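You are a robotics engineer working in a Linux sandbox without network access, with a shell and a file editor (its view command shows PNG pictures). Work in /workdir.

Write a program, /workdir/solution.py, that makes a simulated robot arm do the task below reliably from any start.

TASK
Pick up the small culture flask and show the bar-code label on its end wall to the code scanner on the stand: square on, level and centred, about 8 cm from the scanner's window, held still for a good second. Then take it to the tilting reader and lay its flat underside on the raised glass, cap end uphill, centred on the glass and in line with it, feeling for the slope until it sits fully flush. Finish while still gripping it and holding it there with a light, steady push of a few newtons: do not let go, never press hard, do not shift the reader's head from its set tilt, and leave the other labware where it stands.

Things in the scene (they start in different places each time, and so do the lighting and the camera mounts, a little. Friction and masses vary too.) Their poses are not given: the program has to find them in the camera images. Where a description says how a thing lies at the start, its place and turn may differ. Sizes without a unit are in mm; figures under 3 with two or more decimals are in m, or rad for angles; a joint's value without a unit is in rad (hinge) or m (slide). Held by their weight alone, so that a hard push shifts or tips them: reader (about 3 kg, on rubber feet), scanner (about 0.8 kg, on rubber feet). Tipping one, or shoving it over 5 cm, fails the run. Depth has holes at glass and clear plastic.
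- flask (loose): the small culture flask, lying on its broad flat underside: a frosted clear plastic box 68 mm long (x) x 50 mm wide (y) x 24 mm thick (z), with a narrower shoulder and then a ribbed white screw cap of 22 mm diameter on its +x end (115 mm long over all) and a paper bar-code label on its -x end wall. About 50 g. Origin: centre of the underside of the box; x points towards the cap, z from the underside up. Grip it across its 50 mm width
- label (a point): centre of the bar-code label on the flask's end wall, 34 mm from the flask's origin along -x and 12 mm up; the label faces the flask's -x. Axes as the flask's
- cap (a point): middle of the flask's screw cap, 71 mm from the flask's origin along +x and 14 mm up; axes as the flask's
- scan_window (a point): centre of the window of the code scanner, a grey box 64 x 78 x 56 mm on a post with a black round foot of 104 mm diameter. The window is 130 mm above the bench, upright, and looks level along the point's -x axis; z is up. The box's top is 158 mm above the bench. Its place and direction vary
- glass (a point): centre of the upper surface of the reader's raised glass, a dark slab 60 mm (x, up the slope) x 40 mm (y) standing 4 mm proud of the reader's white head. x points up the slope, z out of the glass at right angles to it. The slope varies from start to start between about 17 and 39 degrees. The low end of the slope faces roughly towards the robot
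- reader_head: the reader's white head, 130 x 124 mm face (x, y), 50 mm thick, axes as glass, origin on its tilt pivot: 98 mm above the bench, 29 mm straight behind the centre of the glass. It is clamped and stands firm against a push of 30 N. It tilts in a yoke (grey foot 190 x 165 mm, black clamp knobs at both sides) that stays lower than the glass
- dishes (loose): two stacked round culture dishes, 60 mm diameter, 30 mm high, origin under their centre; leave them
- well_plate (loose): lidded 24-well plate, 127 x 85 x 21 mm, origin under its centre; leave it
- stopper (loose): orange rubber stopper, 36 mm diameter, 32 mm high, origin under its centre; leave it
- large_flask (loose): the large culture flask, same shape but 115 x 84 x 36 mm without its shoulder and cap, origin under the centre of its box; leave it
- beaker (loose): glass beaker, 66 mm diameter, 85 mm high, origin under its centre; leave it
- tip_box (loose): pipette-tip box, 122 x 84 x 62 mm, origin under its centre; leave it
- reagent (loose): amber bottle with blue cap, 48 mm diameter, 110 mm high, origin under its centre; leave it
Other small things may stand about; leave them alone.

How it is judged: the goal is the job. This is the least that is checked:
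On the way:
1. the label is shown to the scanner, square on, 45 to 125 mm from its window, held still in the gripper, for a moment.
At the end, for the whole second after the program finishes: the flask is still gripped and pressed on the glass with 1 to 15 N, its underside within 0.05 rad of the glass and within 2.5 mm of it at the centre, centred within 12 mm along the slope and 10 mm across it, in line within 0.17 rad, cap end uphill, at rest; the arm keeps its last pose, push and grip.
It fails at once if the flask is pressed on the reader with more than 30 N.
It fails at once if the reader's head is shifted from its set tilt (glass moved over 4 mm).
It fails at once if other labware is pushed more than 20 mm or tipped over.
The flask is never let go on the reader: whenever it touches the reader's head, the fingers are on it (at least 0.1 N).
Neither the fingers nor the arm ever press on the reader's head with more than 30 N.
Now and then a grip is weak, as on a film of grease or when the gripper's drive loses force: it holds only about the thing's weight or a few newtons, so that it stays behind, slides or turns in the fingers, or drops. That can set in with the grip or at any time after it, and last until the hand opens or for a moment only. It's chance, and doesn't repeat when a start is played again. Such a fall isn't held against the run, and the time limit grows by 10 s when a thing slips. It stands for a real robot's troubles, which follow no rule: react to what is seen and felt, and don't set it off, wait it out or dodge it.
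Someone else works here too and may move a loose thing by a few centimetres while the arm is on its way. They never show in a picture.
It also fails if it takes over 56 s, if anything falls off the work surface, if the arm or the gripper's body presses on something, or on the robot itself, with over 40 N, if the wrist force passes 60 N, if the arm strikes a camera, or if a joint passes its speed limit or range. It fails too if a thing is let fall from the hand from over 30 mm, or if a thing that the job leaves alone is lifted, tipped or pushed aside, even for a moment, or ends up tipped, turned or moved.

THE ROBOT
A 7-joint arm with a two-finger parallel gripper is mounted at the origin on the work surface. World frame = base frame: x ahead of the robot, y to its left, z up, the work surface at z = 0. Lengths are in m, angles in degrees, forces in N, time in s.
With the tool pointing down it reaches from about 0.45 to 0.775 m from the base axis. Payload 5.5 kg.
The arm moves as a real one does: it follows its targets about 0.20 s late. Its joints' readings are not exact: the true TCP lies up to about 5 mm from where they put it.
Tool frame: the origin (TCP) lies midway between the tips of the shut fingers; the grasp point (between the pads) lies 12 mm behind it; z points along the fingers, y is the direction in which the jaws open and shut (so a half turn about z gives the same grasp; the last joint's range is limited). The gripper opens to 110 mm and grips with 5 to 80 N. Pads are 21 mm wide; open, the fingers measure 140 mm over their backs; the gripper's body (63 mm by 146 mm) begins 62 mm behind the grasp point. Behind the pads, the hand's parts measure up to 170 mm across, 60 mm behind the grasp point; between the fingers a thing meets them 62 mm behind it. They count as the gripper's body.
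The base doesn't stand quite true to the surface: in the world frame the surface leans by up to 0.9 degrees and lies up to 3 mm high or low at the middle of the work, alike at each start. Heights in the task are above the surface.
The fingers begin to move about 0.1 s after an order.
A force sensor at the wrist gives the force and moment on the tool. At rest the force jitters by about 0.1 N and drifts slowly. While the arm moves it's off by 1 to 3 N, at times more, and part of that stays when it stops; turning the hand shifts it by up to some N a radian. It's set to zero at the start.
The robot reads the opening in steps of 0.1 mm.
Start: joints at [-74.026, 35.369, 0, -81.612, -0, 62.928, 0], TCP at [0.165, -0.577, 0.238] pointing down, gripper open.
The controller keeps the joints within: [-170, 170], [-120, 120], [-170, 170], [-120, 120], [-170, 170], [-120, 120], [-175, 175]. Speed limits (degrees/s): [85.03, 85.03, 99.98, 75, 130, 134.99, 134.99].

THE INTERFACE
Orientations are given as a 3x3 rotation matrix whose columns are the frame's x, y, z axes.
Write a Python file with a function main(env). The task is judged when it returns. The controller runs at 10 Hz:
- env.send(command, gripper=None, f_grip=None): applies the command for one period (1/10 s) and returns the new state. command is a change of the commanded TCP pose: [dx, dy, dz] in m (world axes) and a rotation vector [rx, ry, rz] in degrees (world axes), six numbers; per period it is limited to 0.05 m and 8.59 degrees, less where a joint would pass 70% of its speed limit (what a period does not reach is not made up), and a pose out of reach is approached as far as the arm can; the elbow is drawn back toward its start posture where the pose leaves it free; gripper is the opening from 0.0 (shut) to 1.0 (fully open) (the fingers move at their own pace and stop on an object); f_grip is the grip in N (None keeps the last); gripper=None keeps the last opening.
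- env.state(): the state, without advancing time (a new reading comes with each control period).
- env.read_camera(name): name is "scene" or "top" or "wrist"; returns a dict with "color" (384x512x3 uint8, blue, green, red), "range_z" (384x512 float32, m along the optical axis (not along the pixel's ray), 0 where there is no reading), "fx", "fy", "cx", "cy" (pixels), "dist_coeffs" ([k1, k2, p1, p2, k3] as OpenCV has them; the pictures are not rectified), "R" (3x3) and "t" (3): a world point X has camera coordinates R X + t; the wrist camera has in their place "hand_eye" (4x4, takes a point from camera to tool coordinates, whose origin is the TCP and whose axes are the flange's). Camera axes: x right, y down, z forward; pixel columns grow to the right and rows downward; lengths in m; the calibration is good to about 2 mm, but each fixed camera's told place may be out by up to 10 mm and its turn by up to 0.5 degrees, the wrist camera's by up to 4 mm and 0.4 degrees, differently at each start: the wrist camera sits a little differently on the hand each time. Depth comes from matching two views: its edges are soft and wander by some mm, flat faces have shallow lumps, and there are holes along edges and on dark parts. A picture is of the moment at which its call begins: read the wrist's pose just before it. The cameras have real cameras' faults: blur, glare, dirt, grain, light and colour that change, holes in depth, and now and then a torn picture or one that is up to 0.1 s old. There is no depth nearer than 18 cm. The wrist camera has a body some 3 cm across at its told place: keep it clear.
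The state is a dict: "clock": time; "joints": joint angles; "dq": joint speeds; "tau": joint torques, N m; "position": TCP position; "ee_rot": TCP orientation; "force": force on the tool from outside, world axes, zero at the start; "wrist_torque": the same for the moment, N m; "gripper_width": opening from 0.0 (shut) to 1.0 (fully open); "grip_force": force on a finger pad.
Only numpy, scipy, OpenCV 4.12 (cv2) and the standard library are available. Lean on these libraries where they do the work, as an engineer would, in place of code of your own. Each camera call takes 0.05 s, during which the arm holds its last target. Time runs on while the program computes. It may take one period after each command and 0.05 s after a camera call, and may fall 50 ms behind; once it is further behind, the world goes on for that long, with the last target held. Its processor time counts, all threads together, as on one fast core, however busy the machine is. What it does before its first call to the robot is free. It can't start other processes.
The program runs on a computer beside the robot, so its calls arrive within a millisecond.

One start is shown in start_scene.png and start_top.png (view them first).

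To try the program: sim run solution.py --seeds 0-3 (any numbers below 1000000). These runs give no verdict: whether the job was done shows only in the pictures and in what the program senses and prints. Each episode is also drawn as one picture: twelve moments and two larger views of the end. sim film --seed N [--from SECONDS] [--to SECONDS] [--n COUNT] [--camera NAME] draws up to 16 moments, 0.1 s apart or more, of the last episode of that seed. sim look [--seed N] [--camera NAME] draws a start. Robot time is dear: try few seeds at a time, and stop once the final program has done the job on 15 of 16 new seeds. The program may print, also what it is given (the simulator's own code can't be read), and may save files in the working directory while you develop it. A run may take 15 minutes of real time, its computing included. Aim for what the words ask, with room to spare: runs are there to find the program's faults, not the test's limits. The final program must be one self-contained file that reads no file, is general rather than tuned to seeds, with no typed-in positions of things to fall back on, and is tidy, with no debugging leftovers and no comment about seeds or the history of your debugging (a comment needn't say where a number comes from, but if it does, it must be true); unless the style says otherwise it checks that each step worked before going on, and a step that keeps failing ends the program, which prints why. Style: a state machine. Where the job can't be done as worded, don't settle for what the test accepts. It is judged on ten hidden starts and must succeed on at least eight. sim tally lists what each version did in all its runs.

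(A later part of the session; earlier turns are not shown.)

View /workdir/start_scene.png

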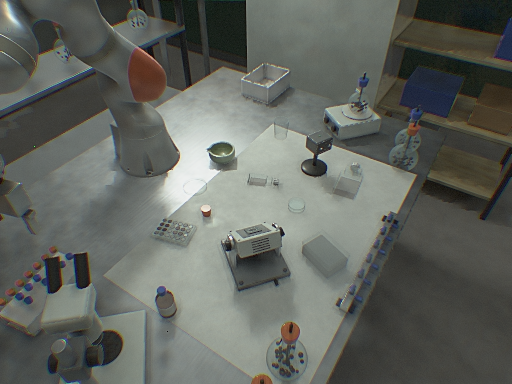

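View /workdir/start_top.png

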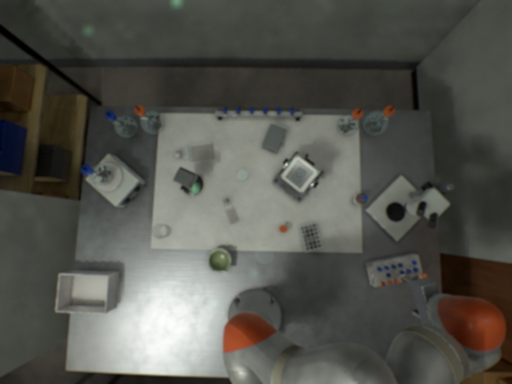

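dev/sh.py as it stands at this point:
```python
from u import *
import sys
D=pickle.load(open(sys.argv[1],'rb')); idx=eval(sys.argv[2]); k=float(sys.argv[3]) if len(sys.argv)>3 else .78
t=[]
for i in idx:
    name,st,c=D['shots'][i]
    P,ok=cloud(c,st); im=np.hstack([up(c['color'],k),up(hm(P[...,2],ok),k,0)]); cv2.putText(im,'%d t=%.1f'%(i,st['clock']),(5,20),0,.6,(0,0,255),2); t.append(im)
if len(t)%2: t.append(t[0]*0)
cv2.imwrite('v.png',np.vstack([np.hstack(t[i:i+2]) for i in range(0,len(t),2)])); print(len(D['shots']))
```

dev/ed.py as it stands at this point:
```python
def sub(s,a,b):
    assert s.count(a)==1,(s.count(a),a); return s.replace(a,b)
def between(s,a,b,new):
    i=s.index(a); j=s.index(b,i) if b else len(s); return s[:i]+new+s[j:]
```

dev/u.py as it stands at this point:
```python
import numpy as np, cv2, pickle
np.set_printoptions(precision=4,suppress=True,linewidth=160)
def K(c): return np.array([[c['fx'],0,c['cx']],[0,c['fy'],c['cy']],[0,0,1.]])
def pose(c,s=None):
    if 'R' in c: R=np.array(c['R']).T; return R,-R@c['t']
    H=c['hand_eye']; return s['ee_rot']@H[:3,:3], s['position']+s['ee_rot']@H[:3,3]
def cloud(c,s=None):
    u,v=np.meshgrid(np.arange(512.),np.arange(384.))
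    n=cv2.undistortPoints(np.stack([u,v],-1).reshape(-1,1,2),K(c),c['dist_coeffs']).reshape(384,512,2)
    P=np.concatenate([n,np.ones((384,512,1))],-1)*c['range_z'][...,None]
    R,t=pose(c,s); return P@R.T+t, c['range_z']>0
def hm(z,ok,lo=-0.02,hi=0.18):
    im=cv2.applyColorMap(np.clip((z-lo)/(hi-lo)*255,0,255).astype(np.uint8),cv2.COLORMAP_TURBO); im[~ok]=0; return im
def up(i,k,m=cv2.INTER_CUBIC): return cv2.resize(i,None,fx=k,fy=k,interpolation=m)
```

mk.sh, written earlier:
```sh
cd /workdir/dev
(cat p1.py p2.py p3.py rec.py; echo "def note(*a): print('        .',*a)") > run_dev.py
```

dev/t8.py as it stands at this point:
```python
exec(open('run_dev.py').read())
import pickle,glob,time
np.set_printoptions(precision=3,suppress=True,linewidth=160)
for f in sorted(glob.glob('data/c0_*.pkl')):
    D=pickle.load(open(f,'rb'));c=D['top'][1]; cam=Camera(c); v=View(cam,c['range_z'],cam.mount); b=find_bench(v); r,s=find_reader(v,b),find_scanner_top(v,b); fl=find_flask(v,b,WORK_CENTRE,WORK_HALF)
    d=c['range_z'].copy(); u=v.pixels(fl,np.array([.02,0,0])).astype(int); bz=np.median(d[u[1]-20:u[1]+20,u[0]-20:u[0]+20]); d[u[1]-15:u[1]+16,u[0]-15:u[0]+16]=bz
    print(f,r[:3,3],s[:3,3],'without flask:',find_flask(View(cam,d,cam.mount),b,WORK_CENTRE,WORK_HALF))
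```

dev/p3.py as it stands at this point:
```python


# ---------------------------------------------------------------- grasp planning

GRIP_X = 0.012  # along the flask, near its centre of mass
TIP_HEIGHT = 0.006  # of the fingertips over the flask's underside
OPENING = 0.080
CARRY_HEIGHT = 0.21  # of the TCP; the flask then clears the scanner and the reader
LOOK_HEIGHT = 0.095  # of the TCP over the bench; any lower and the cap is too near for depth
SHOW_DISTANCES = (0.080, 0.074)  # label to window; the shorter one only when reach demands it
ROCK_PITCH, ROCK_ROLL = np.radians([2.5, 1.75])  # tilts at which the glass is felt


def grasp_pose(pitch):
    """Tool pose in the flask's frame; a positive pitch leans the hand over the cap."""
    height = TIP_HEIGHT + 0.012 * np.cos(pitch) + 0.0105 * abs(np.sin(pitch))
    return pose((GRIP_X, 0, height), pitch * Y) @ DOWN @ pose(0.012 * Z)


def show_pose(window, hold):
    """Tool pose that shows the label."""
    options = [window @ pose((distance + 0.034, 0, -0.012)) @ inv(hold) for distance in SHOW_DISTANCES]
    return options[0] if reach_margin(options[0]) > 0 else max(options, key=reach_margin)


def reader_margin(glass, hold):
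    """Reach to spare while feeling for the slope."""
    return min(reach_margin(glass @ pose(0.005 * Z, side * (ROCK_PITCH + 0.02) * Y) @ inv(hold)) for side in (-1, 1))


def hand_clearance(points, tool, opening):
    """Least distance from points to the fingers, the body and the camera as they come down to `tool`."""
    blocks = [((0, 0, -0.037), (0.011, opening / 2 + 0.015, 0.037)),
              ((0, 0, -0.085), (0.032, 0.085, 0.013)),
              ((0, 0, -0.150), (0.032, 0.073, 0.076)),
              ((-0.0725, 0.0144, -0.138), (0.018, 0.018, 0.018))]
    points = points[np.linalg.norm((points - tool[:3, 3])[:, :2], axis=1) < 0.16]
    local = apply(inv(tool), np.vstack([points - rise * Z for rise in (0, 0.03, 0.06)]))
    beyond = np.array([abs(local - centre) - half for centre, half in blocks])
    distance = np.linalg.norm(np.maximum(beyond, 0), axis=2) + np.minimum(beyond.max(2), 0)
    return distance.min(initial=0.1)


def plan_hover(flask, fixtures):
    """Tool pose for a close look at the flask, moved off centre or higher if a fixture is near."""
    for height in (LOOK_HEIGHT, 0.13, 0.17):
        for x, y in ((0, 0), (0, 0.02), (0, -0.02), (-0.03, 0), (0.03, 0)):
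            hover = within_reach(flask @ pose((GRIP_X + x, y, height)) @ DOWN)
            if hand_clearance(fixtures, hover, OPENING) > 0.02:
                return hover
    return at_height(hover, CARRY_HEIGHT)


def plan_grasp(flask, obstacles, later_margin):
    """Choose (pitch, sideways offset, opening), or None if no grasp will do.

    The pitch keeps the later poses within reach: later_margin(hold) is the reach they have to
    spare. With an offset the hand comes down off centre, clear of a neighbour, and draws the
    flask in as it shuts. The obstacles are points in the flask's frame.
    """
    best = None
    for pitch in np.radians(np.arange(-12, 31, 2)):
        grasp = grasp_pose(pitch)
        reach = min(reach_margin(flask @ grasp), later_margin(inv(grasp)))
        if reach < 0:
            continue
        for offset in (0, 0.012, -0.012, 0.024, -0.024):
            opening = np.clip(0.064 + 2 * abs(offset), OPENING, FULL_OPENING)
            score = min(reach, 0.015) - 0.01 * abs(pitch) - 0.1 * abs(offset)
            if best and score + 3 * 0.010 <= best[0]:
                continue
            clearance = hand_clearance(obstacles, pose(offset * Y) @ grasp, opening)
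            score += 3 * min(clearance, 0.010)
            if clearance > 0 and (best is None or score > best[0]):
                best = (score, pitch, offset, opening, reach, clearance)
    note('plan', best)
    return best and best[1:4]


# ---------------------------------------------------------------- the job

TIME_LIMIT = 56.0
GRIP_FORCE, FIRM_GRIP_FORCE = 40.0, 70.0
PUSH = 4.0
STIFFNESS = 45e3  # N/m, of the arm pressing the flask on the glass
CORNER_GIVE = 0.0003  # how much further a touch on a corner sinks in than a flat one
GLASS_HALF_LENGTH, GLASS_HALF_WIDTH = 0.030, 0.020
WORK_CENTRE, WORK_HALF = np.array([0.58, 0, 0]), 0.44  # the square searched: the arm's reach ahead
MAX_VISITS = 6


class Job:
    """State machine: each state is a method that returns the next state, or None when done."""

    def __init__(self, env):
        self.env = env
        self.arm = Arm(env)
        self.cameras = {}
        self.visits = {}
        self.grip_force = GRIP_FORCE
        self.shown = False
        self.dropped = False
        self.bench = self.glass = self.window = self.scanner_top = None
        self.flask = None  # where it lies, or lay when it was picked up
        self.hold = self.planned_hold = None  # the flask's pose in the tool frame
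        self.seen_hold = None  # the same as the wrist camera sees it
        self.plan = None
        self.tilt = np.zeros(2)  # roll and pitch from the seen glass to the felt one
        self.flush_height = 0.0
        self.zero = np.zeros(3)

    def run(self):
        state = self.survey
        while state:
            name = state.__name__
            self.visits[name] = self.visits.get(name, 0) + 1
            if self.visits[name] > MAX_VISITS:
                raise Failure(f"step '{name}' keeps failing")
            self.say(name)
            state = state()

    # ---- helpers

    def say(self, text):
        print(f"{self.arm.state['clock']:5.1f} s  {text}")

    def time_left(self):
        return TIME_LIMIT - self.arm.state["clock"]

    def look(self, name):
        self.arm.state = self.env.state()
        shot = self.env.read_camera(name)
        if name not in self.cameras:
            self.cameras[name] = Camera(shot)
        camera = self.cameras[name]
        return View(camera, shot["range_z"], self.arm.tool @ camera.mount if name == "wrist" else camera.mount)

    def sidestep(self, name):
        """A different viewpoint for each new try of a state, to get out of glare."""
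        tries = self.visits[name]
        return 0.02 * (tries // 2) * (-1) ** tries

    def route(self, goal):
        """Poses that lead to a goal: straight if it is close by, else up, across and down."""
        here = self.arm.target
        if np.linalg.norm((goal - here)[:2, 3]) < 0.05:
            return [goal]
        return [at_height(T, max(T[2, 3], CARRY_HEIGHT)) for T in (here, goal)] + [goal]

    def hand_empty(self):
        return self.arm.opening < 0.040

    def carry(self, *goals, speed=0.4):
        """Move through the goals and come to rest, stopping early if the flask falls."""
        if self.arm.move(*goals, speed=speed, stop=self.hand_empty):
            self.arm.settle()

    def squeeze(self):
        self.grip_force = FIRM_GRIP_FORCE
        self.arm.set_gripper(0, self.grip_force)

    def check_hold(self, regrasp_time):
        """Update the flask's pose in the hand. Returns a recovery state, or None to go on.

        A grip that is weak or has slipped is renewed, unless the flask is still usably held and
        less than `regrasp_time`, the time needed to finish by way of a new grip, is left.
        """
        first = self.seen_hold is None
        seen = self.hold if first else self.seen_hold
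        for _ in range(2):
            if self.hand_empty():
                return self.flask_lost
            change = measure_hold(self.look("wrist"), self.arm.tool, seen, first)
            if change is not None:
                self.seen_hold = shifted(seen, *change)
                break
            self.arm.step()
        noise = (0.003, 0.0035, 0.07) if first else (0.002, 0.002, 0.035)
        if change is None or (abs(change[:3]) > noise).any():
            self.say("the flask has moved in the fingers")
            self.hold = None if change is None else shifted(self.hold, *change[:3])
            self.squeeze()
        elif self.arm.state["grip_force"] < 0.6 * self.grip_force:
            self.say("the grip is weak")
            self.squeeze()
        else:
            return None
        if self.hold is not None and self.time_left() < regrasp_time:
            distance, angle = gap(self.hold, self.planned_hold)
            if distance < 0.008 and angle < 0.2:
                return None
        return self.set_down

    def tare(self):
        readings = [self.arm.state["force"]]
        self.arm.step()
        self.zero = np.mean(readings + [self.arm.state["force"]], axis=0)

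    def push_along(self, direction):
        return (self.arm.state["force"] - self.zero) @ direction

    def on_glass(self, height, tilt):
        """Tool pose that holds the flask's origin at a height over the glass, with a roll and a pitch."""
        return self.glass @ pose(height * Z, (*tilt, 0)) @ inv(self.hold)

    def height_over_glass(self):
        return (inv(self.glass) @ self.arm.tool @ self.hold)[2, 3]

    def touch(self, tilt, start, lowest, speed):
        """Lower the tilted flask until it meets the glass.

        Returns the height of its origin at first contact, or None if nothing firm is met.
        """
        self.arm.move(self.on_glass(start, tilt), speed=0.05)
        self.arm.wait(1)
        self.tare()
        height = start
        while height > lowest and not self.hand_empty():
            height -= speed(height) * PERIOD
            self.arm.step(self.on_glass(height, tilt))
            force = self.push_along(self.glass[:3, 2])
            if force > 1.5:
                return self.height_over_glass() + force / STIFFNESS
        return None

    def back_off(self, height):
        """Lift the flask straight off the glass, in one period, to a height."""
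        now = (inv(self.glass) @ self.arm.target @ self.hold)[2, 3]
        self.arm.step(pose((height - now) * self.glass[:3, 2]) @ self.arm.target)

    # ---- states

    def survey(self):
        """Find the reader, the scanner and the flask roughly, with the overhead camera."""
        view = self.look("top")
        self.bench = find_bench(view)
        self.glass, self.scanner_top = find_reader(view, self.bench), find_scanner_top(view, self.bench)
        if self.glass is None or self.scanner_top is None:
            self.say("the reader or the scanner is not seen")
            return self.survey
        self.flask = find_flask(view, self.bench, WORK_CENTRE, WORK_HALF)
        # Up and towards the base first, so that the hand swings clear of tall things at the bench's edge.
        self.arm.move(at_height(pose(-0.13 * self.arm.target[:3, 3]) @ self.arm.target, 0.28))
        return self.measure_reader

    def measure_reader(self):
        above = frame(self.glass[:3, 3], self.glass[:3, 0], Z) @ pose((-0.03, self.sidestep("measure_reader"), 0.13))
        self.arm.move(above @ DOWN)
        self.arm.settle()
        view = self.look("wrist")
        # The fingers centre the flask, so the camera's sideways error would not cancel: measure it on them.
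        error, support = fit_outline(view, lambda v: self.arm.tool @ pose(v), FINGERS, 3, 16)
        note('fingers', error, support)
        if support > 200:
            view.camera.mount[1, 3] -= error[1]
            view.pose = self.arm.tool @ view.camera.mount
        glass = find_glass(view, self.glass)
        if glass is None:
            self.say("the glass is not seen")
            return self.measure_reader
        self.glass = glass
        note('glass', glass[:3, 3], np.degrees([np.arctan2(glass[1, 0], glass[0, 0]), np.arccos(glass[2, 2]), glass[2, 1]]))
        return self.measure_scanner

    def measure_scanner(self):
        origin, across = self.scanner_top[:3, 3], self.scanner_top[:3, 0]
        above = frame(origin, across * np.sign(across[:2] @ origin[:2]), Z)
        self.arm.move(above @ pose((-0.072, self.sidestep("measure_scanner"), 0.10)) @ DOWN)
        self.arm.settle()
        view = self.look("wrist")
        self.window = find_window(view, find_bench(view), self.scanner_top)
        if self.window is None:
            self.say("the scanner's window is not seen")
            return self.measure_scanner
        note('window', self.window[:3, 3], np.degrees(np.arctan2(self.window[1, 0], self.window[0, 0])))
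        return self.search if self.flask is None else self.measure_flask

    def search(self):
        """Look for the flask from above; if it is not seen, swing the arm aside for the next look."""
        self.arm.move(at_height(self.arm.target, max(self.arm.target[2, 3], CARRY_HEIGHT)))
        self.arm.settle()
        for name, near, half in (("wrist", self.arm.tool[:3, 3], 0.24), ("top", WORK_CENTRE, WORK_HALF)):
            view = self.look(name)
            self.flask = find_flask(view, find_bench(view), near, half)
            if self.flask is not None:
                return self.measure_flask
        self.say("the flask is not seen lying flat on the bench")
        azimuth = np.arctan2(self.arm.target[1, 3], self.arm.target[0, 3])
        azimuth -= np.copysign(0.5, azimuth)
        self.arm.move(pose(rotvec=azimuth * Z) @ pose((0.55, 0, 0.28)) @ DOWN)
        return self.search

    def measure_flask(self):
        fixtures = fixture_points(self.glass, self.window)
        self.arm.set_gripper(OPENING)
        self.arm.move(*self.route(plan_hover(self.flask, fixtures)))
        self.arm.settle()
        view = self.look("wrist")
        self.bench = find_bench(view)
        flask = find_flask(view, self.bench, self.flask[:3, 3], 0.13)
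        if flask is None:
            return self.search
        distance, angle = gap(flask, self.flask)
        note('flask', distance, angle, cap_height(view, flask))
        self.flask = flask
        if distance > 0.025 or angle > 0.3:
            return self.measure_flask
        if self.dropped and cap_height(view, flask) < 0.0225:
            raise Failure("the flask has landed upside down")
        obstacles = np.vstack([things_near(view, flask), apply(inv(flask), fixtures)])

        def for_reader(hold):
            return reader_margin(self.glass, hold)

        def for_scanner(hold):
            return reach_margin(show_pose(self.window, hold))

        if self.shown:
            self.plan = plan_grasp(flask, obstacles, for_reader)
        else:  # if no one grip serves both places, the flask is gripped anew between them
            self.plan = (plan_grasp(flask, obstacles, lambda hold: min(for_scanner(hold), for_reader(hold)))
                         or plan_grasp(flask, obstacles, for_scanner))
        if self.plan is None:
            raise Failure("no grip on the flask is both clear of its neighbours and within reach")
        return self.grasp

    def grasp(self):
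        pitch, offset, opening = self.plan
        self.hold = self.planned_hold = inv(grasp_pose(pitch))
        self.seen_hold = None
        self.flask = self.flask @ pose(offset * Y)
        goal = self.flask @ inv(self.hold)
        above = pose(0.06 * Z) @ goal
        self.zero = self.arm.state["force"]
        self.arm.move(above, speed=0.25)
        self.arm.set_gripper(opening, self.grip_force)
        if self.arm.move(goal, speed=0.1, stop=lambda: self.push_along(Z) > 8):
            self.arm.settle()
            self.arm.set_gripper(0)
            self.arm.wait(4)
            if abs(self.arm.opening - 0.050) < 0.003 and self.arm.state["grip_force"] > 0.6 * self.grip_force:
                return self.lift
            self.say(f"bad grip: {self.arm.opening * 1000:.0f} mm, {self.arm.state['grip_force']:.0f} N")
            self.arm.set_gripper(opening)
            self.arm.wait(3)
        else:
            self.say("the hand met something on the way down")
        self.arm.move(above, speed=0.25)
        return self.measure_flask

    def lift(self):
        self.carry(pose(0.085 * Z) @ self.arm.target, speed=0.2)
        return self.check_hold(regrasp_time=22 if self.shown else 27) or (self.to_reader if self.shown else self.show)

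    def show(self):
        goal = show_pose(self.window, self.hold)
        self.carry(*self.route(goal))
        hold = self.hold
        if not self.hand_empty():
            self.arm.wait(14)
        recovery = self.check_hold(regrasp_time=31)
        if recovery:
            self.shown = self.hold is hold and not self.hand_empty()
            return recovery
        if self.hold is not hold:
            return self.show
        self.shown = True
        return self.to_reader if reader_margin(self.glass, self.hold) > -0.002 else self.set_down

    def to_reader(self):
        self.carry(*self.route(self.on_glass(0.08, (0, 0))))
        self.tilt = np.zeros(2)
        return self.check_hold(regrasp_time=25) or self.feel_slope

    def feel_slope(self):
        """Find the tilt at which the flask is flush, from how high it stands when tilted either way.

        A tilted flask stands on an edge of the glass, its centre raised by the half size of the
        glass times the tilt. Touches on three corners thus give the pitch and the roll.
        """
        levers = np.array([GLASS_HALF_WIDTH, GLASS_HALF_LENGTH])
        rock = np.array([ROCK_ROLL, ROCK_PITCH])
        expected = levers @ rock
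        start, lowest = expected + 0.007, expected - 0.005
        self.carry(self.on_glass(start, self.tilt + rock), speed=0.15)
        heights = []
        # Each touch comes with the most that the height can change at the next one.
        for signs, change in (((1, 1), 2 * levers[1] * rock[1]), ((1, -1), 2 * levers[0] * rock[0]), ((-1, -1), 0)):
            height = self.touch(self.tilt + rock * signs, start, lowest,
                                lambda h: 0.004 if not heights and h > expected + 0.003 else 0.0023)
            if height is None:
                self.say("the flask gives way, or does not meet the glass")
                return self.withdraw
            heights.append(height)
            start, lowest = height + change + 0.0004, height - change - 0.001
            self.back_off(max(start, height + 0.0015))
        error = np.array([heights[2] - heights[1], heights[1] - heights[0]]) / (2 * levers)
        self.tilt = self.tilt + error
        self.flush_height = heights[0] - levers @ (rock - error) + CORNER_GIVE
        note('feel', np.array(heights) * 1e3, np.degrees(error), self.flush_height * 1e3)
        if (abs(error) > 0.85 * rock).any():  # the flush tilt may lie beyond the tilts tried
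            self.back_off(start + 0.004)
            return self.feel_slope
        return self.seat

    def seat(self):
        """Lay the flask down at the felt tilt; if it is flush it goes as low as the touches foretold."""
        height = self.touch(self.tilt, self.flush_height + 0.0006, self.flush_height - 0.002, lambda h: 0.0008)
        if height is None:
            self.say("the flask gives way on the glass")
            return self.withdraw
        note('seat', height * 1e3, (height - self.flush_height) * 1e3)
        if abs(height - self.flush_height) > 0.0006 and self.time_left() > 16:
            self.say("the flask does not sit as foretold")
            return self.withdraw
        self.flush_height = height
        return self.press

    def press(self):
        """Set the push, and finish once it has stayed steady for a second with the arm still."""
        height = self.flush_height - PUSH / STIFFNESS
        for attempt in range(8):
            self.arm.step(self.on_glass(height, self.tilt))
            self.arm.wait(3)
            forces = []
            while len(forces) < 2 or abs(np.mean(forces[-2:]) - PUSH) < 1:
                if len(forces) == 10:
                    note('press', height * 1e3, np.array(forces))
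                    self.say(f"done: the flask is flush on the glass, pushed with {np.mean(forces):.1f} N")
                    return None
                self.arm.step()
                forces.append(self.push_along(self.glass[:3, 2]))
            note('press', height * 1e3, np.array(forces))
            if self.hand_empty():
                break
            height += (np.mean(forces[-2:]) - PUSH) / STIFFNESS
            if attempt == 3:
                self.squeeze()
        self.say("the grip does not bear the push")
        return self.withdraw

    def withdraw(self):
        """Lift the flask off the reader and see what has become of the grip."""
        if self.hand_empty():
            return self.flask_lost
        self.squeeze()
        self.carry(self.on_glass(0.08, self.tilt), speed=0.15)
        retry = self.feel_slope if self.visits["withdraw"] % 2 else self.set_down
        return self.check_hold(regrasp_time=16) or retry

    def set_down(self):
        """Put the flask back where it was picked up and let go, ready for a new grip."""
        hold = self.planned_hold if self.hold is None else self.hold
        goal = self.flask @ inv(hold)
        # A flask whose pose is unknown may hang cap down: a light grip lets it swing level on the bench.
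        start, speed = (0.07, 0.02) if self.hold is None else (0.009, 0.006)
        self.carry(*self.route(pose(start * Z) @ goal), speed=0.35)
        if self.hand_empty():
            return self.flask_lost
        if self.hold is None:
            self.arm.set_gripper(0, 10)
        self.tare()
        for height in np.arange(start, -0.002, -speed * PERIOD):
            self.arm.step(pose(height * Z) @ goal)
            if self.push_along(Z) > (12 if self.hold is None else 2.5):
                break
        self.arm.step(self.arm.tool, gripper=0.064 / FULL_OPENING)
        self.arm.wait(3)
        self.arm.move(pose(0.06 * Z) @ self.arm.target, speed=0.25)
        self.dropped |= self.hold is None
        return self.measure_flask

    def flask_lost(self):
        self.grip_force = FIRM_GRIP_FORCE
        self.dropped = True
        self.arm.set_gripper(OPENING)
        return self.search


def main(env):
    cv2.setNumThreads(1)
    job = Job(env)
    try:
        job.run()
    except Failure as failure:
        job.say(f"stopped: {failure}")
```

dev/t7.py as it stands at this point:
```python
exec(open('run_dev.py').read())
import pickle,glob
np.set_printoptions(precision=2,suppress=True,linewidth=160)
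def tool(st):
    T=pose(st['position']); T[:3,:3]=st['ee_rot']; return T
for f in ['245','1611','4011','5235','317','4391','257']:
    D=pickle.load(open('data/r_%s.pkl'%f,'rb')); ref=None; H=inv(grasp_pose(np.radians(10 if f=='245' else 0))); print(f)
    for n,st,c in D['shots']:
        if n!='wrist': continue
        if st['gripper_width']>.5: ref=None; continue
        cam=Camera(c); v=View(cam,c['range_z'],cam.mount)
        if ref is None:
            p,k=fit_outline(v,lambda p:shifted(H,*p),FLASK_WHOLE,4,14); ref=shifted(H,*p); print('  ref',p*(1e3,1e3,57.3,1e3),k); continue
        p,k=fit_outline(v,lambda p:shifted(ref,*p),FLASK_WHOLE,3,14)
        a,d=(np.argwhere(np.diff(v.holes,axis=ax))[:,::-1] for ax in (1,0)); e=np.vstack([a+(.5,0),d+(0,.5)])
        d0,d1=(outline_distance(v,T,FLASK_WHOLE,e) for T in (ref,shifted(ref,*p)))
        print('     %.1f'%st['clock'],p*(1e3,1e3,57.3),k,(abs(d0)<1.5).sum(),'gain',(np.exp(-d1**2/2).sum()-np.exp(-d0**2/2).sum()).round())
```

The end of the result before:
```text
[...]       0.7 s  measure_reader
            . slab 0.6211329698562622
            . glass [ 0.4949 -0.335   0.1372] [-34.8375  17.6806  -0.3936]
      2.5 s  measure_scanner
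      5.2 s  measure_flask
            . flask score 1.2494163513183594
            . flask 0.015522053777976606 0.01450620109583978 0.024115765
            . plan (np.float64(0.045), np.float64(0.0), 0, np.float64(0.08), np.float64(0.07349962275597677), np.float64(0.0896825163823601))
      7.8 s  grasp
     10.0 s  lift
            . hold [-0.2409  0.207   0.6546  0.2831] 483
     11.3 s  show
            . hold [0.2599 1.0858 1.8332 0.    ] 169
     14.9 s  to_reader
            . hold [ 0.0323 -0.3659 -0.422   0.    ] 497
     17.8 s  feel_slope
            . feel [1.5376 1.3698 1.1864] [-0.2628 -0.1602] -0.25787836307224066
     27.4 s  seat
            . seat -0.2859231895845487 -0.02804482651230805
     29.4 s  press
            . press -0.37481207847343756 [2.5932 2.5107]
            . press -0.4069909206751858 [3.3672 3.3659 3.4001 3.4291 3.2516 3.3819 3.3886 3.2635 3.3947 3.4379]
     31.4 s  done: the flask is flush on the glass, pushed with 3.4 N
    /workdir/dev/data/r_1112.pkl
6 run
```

```bash
cd /workdir/dev; python3 sh.py data/r_1899.pkl "range(4)"; cat > t9.py <<'E'
exec(open('run_dev.py').read())
import pickle,sys
np.set_printoptions(precision=3,suppress=True,linewidth=160)
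def tool(st):
    T=pose(st['position']); T[:3,:3]=st['ee_rot']; return T
D=pickle.load(open('data/r_1899.pkl','rb'))
V=[]
for n,st,c in D['shots']:
    cam=Camera(c); V.append(View(cam,c['range_z'],tool(st)@cam.mount if n=='wrist' else cam.mount))
b=find_bench(V[0]); g=find_glass(V[1],find_reader(V[0],b)); w=find_window(V[2],find_bench(V[2]),find_scanner_top(V[0],b)); f=find_flask(V[3],find_bench(V[3]),st['position'],.13)
print(f,w,inv(frame(apply(g,-.029*Z),g[:3,0],Z))@f)
A,B=things_near(V[3],f),apply(inv(f),fixture_points(g,w))
for p in range(-12,31,6):
    G=grasp_pose(np.radians(p)); print(p,np.array([reach_margin(f@G),reach_margin(show_pose(w,inv(G))),reader_margin(g,inv(G))]),[np.array([hand_clearance(P,pose(o*Y)@G,np.clip(.064+2*abs(o),.08,.11)) for o in (0,.012,-.012,.024,-.024)]) for P in (A,B)])
D=pickle.load(open('data/r_445.pkl','rb'))
for s,c,k in D['log']:
    if 20.5<s['clock']<23.5: print(round(s['clock'],2),s['position'],s['force'],k)
E
python3 t9.py
```

View /workdir/dev/v.png

```text
4
        . slab 0.6207751631736755
        . stub 0.95919925 0.0
        . flask score 1.166113257408142
[[ 0.992  0.127  0.001  0.529]
 [-0.127  0.992  0.014 -0.008]
 [ 0.001 -0.014  1.     0.008]
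 [ 0.     0.     0.     1.   ]] [[ 0.978  0.208  0.001  0.69 ]
 [-0.208  0.978  0.013  0.322]
 [ 0.002 -0.013  1.     0.135]
 [ 0.     0.     0.     1.   ]] [[ 0.836 -0.548 -0.008 -0.161]
 [ 0.549  0.836  0.011  0.106]
 [ 0.001 -0.014  1.    -0.101]
 [ 0.     0.     0.     1.   ]]
-12 [ 0.076 -0.003  0.009] [array([ 0.018,  0.022,  0.005,  0.022, -0.002]), array([0.021, 0.027, 0.014, 0.036, 0.009])]
-6 [ 0.103 -0.026  0.026] [array([ 0.018,  0.023,  0.005,  0.023, -0.001]), array([0.016, 0.022, 0.01 , 0.032, 0.004])]
0 [ 0.131 -0.05   0.046] [array([ 0.019,  0.024,  0.005,  0.024, -0.001]), array([ 0.01 ,  0.018,  0.003,  0.029, -0.002])]
6 [ 0.159 -0.074  0.068] [array([ 0.019,  0.024,  0.005,  0.024, -0.001]), array([ 0.004,  0.016,  0.001,  0.027, -0.004])]
12 [ 0.187 -0.098  0.091] [array([ 0.019,  0.024,  0.005,  0.024, -0.001]), array([ 0.003,  0.015, -0.005,  0.027, -0.011])]
18 [ 0.184 -0.121  0.115] [array([ 0.018,  0.024,  0.005,  0.024, -0.   ]), array([ 0.003,  0.015, -0.009,  0.027, -0.011])]
24 [ 0.157 -0.144  0.14 ] [array([ 0.018,  0.023,  0.005,  0.024, -0.   ]), array([ 0.003,  0.015, -0.009,  0.027, -0.011])]
30 [ 0.13  -0.166  0.166] [array([ 0.018,  0.022,  0.004,  0.023, -0.   ]), array([ 0.003,  0.015, -0.009,  0.027, -0.012])]
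20.53 [0.526 0.144 0.022] [ 1.645 -1.942 -0.893] {}
20.63 [0.526 0.144 0.02 ] [ 1.495 -2.049 -0.971] {}
20.73 [0.526 0.144 0.019] [ 1.821 -1.938 -0.644] {}
20.83 [0.526 0.144 0.019] [ 1.808 -2.123 -0.786] {}
20.93 [0.526 0.144 0.019] [ 1.802 -2.127 -0.691] {}
21.03 [0.526 0.144 0.019] [ 1.821 -2.06  -0.825] {}
21.13 [0.526 0.144 0.019] [ 1.773 -2.059 -0.597] {}
21.23 [0.526 0.144 0.019] [ 1.836 -2.38  -0.732] {}
21.33 [0.526 0.144 0.018] [ 1.59  -2.075 -1.052] {}
21.43 [0.526 0.144 0.018] [ 1.439 -2.173 -0.814] {}
21.53 [0.526 0.144 0.017] [ 1.806 -2.337 -0.639] {}
21.63 [0.526 0.144 0.017] [ 1.551 -2.218 -0.966] {}
21.73 [0.526 0.144 0.016] [ 1.356 -2.245 -0.846] {}
21.83 [0.526 0.144 0.015] [ 1.523 -1.729 -0.563] {}
21.93 [0.526 0.144 0.015] [ 1.33  -1.997 -0.526] {}
22.03 [0.526 0.144 0.014] [ 1.962 -1.958 -0.355] {}
22.13 [0.526 0.144 0.014] [ 1.872 -1.876 -0.386] {}
22.23 [0.526 0.144 0.013] [ 1.873 -1.666 -0.238] {}
22.33 [0.526 0.144 0.012] [ 1.825 -1.576 -0.27 ] {}
22.43 [0.526 0.144 0.012] [ 1.671 -1.624 -0.636] {}
22.53 [0.526 0.144 0.011] [ 1.637 -1.78  -0.477] {}
22.63 [0.526 0.144 0.011] [ 1.785 -1.448 -0.672] {}
22.73 [0.526 0.144 0.01 ] [-1.546 -2.312 11.988] {}
22.83 [0.526 0.144 0.01 ] [-4.702 -3.253 26.896] {'gripper': 0.5818181818181818}
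22.93 [0.526 0.144 0.01 ] [ 1.546 -1.832 -0.356] {}
23.03 [0.526 0.144 0.01 ] [ 1.558 -1.519 -0.008] {}
23.13 [0.526 0.144 0.01 ] [ 1.826 -1.621 -0.056] {}
23.23 [0.526 0.144 0.011] [ 1.932 -1.591 -1.106] {}
23.33 [0.526 0.144 0.015] [ 1.014 -1.927 -1.924] {}
23.43 [0.526 0.144 0.027] [ 1.507 -2.392 -1.913] {}
```

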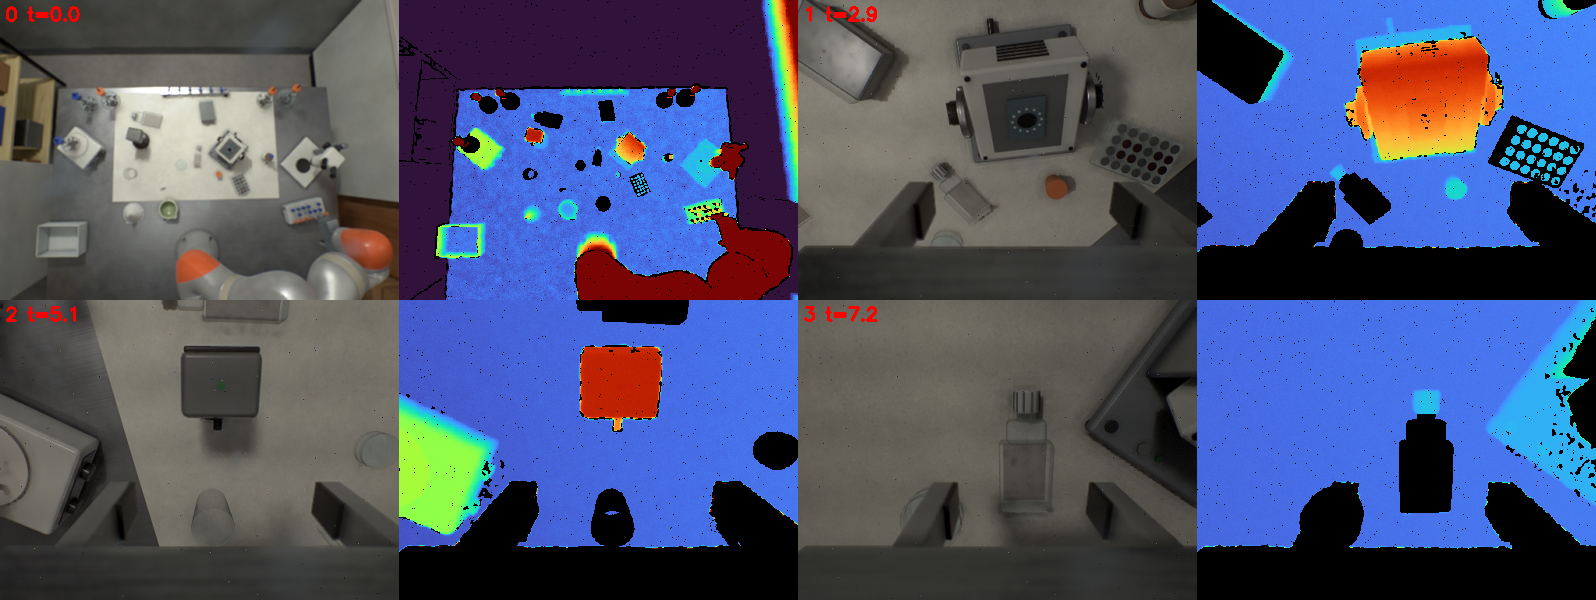

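```bash
cd /workdir/dev; python3 - <<'E'
from ed import *
s=open('p3.py').read()
s=sub(s,"np.arange(-12, 31, 2)","sorted(range(-30, 31, 2), key=abs)")
s=sub(s,"else (0.009, 0.006)","else (0.005, 0.003)")
s=sub(s,"self.arm.step(self.arm.tool, gripper=0.064 / FULL_OPENING)","self.arm.step(pose(0.0005 * Z) @ self.arm.tool, gripper=0.064 / FULL_OPENING)")
s=sub(s,"self.on_glass(start, tilt), speed=0.05","self.on_glass(start, tilt), speed=0.075")
open('p3.py','w').write(s)
E
sh mk.sh
cat > inj_a.py <<'E'
# fault injection: lose the flask just after lift-off; first touch reports nothing
_l=Job.lift
def lift(self):
    if self.visits['lift']==1:
        self.arm.move(pose(.015*Z)@self.arm.target,speed=.1); self.arm.set_gripper(.075); self.arm.wait(2); self.arm.move(pose(.04*Z)@self.arm.target,speed=.2); self.arm.wait(2); self.arm.set_gripper(0); self.arm.wait(1)
    return _l(self)
Job.lift=lift
_t=Job.touch; _n=[0]
def touch(self,*a):
    h=_t(self,*a); _n[0]+=1
    if _n[0]==1: self.back_off(h+.001); return None
    return h
Job.touch=touch
E
cat > inj_b.py <<'E'
# fault injection: pose in hand unknown once; later the hold is believed 4 deg off, and the grip is only 5 N at the reader
_m=measure_hold; _n=[0]
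def measure_hold(*a):
    _n[0]+=1
    return None if _n[0]<=2 else _m(*a)
_f=Job.feel_slope
def feel_slope(self):
    if self.visits['feel_slope']==1: self.hold=shifted(self.hold,pitch=np.radians(-4)); self.arm.set_gripper(0,5)
    return _f(self)
Job.feel_slope=feel_slope
E
cat run_dev.py inj_a.py > run_a.py; cat run_dev.py inj_b.py > run_b.py; cd ..; F="grep -v -e fingers\ \[ -e stub -e \.\ window -e drawn -e score -e slab"; sim run dev/run_a.py --seeds 21 | grep -v -e stub -e score -e slab;  sim run dev/run_b.py --seeds 22 | grep -v -e stub -e score -e slab
```

```text
seed 21: ran (51.25 s)
  peaks (forces smoothed over 0.04 s; joint_speed as a share of its limit): {'wrist_N': 7.72, 'joint_speed': 0.58}
  printed:
      0.0 s  survey
      0.7 s  measure_reader
            . fingers [-0.0023 -0.0006 -0.0012] 403
            . glass [ 0.572  -0.1824  0.1333] [-40.5408  31.162   -0.5949]
      2.9 s  measure_scanner
            . window [0.6894 0.3225 0.1345] -12.1193077428266
      5.0 s  measure_flask
            . flask 0.011606082551956562 0.016456488517303747 0.024016673
            . plan (np.float64(0.03212363230056324), np.float64(-0.24434609527920614), 0, np.float64(0.08), np.float64(0.004567093253355303), np.float64(0.01692735789113016))
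      7.2 s  grasp
      9.9 s  bad grip: 50 mm, 2 N
     10.7 s  measure_flask
            . flask 0.0002718068368861759 0.0008729290276324219 0.023986936
            . plan (np.float64(0.03212363230056324), np.float64(-0.24434609527920614), 0, np.float64(0.08), np.float64(0.004567093253355303), np.float64(0.016638414731324897))
     12.0 s  grasp
     14.8 s  lift
     16.2 s  flask_lost
     16.4 s  search
     17.6 s  measure_flask
            . flask 0.0010928588277176203 0.006868428599242008 0.02418616
            . plan (np.float64(0.03212363230056324), np.float64(-0.24434609527920614), 0, np.float64(0.08), np.float64(0.004567093253355303), np.float64(0.017747279966567032))
     19.1 s  grasp
     21.9 s  lift
            . hold [-0.4223  0.3085  0.0064  0.0878] 443
     23.1 s  show
            . hold [ 0.5367 -0.0641  2.0791  0.    ] 345
     28.2 s  to_reader
            . hold [0.3066 0.6669 0.6479 0.    ] 445
     31.9 s  feel_slope
     36.2 s  the flask gives way, or does not meet the glass
     36.2 s  withdraw
            . hold [0.2045 0.5262 0.5016 0.    ] 434
     37.6 s  feel_slope
            . feel [2.2755 2.3687 2.2144] [-0.2211  0.089 ] 0.625075178016331
     46.4 s  seat
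            . seat 0.7004733606632216 0.07539818264689073
     48.0 s  press
            . press 0.6115844717743328 [2.9284 2.7486]
            . press 0.5857733286110067 [4.02   3.9704 3.9978 3.9854 3.9129 4.0196 3.9985 3.9655 4.0003 3.9897]
     50.0 s  done: the flask is flush on the glass, pushed with 4.0 N
    /workdir/dev/data/r_1899.pkl
seed 21 drawn, picture: /workdir/pics/film_32_21.png
1 run
seed 22: ran (51.4 s)
  peaks (forces smoothed over 0.04 s; joint_speed as a share of its limit): {'wrist_N': 5.13, 'joint_speed': 0.54}
  printed:
      0.0 s  survey
      0.7 s  measure_reader
            . fingers [ 0.0006 -0.001   0.0017] 442
            . glass [ 0.573  -0.2658  0.1324] [-29.1354  27.6307  -0.5176]
      2.6 s  measure_scanner
            . window [0.5873 0.3414 0.132 ] -37.698432251229335
      5.2 s  measure_flask
            . flask 0.00604464929891171 0.013738393662018468 0.024124078
            . plan (np.float64(0.045), np.float64(0.0), 0, np.float64(0.08), np.float64(0.07426387273583523), np.float64(0.1))
      7.3 s  grasp
      9.7 s  lift
     11.3 s  the flask has moved in the fingers
     11.4 s  set_down
     16.7 s  measure_flask
            . flask 0.0003082827603029403 0.0005655998545947109 0.023967756
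            . plan (np.float64(0.045), np.float64(0.0), 0, np.float64(0.08), np.float64(0.07426387273583523), np.float64(0.1))
     17.6 s  grasp
     19.9 s  lift
            . hold [ 0.0016  0.1631 -0.2595  0.1496] 476
     21.2 s  show
            . hold [ 0.1565  0.377  -0.2515  0.    ] 431
     24.8 s  to_reader
            . hold [ 0.1676  0.1342 -0.4566  0.    ] 480
     27.4 s  feel_slope
            . feel [ 2.4741 -0.1087 -0.4774] [-0.5281 -2.4664] -0.6214828058056605
     37.6 s  feel_slope
            . feel [ 0.8036 -0.4828 -0.641 ] [-0.2266 -1.2284] -1.5385444437470877
     47.0 s  seat
            . seat -1.172151818231116 0.3663926255159718
     48.1 s  press
            . press -1.2610407071200047 [2.7745 2.7678]
            . press -1.2883486144797236 [3.4669 3.4407 3.3852 3.4874 3.3806 3.5212 3.4288 3.4388 3.4386 3.5927]
     50.1 s  done: the flask is flush on the glass, pushed with 3.5 N
    /workdir/dev/data/r_174.pkl
seed 22 drawn, picture: /workdir/pics/film_33_22.png
1 run
```

```bash
cd /workdir/dev; python3 - <<'E'
from ed import *
s=open('p3.py').read()
s=between(s,"        self.arm.move(self.on_glass(start, tilt)","        height = start",'''        normal = self.glass[:3, 2]
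        if not self.arm.move(self.on_glass(start, tilt), speed=0.075, stop=lambda: self.push_along(normal) > 6):
            return None
        self.arm.wait(1)
        if self.push_along(normal) < TOUCH:
            self.tare()
''')
s=sub(s,'''            force = self.push_along(self.glass[:3, 2])
            if force > 1.5:''','''            force = self.push_along(normal)
            if force > TOUCH:''')
s=sub(s,"PUSH = 4.0","TOUCH, PUSH = 1.5, 4.0  # force that counts as contact; final push")
s=sub(s,"speed=0.15)\n        heights = []","speed=0.15)\n        self.tare()\n        heights = []")
s=sub(s,"or None if nothing firm is met.","or None if nothing firm is met where it should be.")
s=sub(s,"the flask gives way, or does not meet the glass","the flask does not meet the glass as it should")
s=sub(s,"the flask gives way on the glass","the flask does not meet the glass as foretold")
s=sub(s,'''        self.squeeze()
        self.carry(self.on_glass(0.08''','''        self.back_off(self.height_over_glass() + 0.002)
        self.squeeze()
        self.carry(self.on_glass(0.08''')
open('p3.py','w').write(s)
import pickle,numpy as np
for f,t in (('5235',7.5),('317',8.2),('4481',5.9),('3378',3.5),('445',3.7)):
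    L=[s for s,_,_ in pickle.load(open('data/r_%s.pkl'%f,'rb'))['log']]
    g=next(s for s in L if s['grip_force']>1); s=min(L,key=lambda s:abs(s['clock']-t)); print(f,t,np.round(s['position']-g['position'],3),np.linalg.norm(s['position']-g['position']).round(3))
E
sh mk.sh; cd ..; sim film --seed 22 --from 24 --to 24.6 --n 1 --camera top; sim film --seed 22 --from 24 --to 24.6 --n 1 --camera scene;sim film --seed 21 --from 27.5 --to 28 --n 1 --camera scene
```

```text
5235 7.5 [0.003 0.006 0.172] 0.172
317 8.2 [0.028 0.069 0.188] 0.202
4481 5.9 [0.032 0.121 0.224] 0.257
3378 3.5 [ 0.095 -0.096  0.238] 0.274
445 3.7 [ 0.028 -0.099  0.243] 0.264
picture: /workdir/pics/part_3_22.png
picture: /workdir/pics/part_4_22.png
picture: /workdir/pics/part_5_21.png
```

```bash
cd /workdir/pics; python3 -c "
import cv2,numpy as np
I=[cv2.imread(f) for f in ('part_3_22.png','part_4_22.png','part_5_21.png')]; print([i.shape for i in I])
def c(i,x0,y0):
    h,w=i.shape[:2]; k=h/384; return cv2.resize(i[int(y0*k):int((y0+130)*k),int(x0*k):int((x0+130)*k)],(520,520),interpolation=cv2.INTER_CUBIC)
cv2.imwrite('../dev/v.png',np.hstack([c(I[0],130,110),c(I[1],265,70),c(I[2],300,80)]))"
```

View /workdir/dev/v.png

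```text
[(450, 1200, 3), (450, 1200, 3), (450, 1200, 3)]
```

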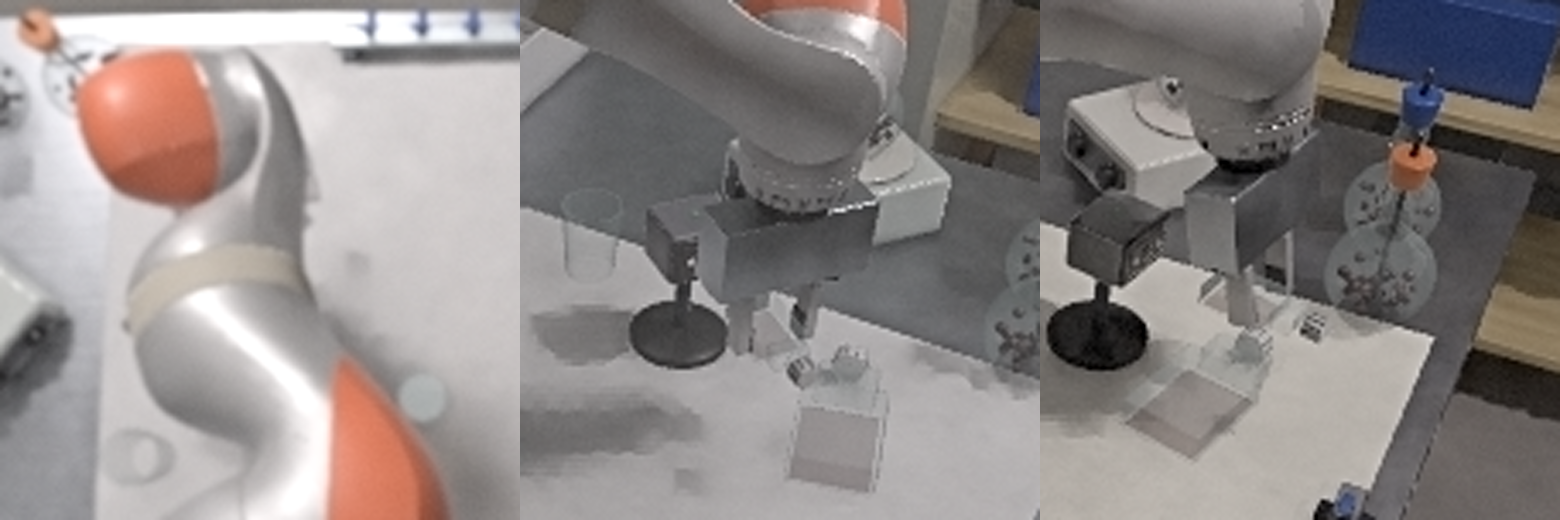

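```bash
cd /workdir/dev; python3 - <<'E'
from ed import *
s=open('p3.py').read()
s=sub(s,"(-0.03, 0), (0.03, 0)):","(-0.03, 0), (0.03, 0), (0, 0.04), (0, -0.04)):")
s=sub(s,"self.arm.opening < 0.040","self.arm.opening < 0.010")
s=sub(s,'''within reach")
        return self.grasp''','''within reach")
        if outline_support(self.look("wrist"), flask, FLASK_CLEAR) < 0.6 * outline_support(view, flask, FLASK_CLEAR):
            self.say("the flask has just been moved")
            return self.measure_flask
        return self.grasp''')
s=sub(s,"MAX_VISITS = 6","MAX_VISITS = 8")
open('p3.py','w').write(s)
E
sh mk.sh
cat > inj_c.py <<'E'
_c=Job.check_hold
def check_hold(self,regrasp_time):
    if regrasp_time==31: self.env.notes.append((self.window,self.arm.tool@self.hold,[self.env.read_camera('scene') for _ in range(3)],self.glass))
    return _c(self,regrasp_time)
Job.check_hold=check_hold
E
cat run_dev.py inj_c.py > run_c.py; cd ..; sim run dev/run_c.py --seeds 2-3 | grep -v -e stub -e score -e slab
cd dev; cat > t10.py <<'E'
exec(open('run_dev.py').read())
import pickle
from u import hm
np.set_printoptions(precision=1,suppress=True,linewidth=160)
ims=[]
for f in ('3636','1754'):
    w,fl,cs,g=pickle.load(open('data/r_%s.pkl'%f,'rb'))['notes'][0]; cam=Camera(cs[0]); P=[]
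    for c in cs:
        v=View(cam,c['range_z'],cam.mount); P.append(v.points(w)[v.valid])
    P=np.vstack(P)*1e3; P=P[(abs(P[:,0]-70)<170)&(abs(P[:,1])<70)&(abs(P[:,2])<45)]
    F=[apply(inv(w)@fl,p)*1e3 for p in FLASK_WHOLE]+[box((-68,0),(-39,39),(-28,28))]
    row=[]
    for ax in (1,2):
        im=np.full((300,900,3),255,np.uint8); px=lambda p:np.c_[(p[:,0]+100)*2.6,150-p[:,ax]*2.6].astype(np.int32)
        for q in px(P): cv2.circle(im,tuple(map(int,q)),1,(200,0,0),-1)
        for p in F: cv2.polylines(im,[cv2.convexHull(px(p))],True,(0,0,255))
        row.append(im)
    ims.append(np.hstack(row))
cv2.imwrite('v.png',np.vstack(ims))
E
python3 t10.py
```

View /workdir/dev/v.png

```text
seed 2: ran (33.35 s)
  peaks (forces smoothed over 0.04 s; joint_speed as a share of its limit): {'wrist_N': 4.63, 'joint_speed': 0.53}; upsets: ['flask was moved 19 mm at 7.2 s']
  printed:
      0.0 s  survey
      0.7 s  measure_reader
            . fingers [ 0.0021 -0.0004 -0.0002] 376
            . glass [ 0.5958 -0.338   0.135 ] [-39.9225  30.6086  -0.809 ]
      2.8 s  measure_scanner
            . window [0.576  0.3926 0.1335] -32.15766987028214
      5.6 s  measure_flask
            . flask 0.010529966015470361 0.004894012268689641 0.024012975
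            . plan (np.float64(0.045), np.float64(0.0), 0, np.float64(0.08), np.float64(0.05289887177484742), np.float64(0.06323753420039177))
      8.1 s  grasp
     10.4 s  lift
            . hold [-0.0148 -0.4924 -0.6538 -0.4845] 490
     11.8 s  show
            . hold [0.2597 0.9603 2.2497 0.    ] 203
     15.8 s  to_reader
            . hold [ 0.1071  0.045  -0.1036  0.    ] 495
     18.6 s  feel_slope
            . feel [0.3642 0.1973 0.0258] [-0.2457 -0.1594] -1.4248563402460968
     28.4 s  seat
            . seat -1.4751190756106398 -0.05026273536454305
     30.1 s  press
            . press -1.5640079644995284 [2.8889 2.8571]
            . press -1.5890528996726436 [3.7201 3.613  3.5791 3.6095 3.5969 3.5054 3.5516 3.562  3.5495 3.6141]
     32.0 s  done: the flask is flush on the glass, pushed with 3.6 N
    /workdir/dev/data/r_3636.pkl
seed 3: ran (47.45 s)
  peaks (forces smoothed over 0.04 s; joint_speed as a share of its limit): {'wrist_N': 8.4, 'joint_speed': 0.54}; upsets: ['flask was moved 25 mm at 3.7 s']
  printed:
      0.0 s  survey
      0.7 s  measure_reader
            . fingers [-0.0008 -0.0001  0.0008] 421
            . glass [ 0.5949 -0.3292  0.1384] [-29.697   19.4436  -0.7496]
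      2.6 s  measure_scanner
            . window [0.571  0.3899 0.1348] -18.103157744526357
      5.4 s  measure_flask
            . flask 0.030898775724580593 0.014103469613806022 0.02379239
      7.5 s  measure_flask
            . flask 0.00037928326635057274 0.00187214574700091 0.024030298
            . plan (np.float64(0.045), np.float64(0.0), 0, np.float64(0.08), np.float64(0.03514633929469391), np.float64(0.1))
      8.6 s  grasp
     10.9 s  lift
            . hold [-0.073  -0.4079 -0.0529 -0.3189] 475
     12.2 s  show
            . hold [-0.024  -3.2194 -0.8957  0.    ] 245
     16.2 s  the flask has moved in the fingers
     16.4 s  set_down
     21.9 s  measure_flask
            . flask 0.00044880008756079657 0.002108795209669658 0.024159249
            . plan (np.float64(0.045), np.float64(0.0), 0, np.float64(0.08), np.float64(0.03514633929469391), np.float64(0.1))
     22.9 s  grasp
     25.2 s  lift
            . hold [ 0.3029 -0.4806 -1.065  -0.3984] 483
     26.6 s  show
            . hold [ 0.0801 -0.2225  0.4103  0.    ] 219
     30.6 s  to_reader
            . hold [0.5464 2.5362 3.4792 0.    ] 407
     33.5 s  feel_slope
            . feel [1.8451 1.9252 1.7829] [-0.2038  0.0765] 0.19412524687754348
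     42.5 s  seat
            . seat 0.257895264422492 0.0637700175449485
     44.1 s  press
            . press 0.1690063755336031 [2.2798 2.0837]
            . press 0.12860001184789177 [3.1997 3.2785 3.3823 3.2706 3.4025 3.383  3.1879 3.3084 3.2432 3.1409]
     46.1 s  done: the flask is flush on the glass, pushed with 3.3 N
    /workdir/dev/data/r_1754.pkl
seed 2 drawn, picture: /workdir/pics/film_35_2.png
seed 3 drawn, picture: /workdir/pics/film_35_3.png
2 run
```

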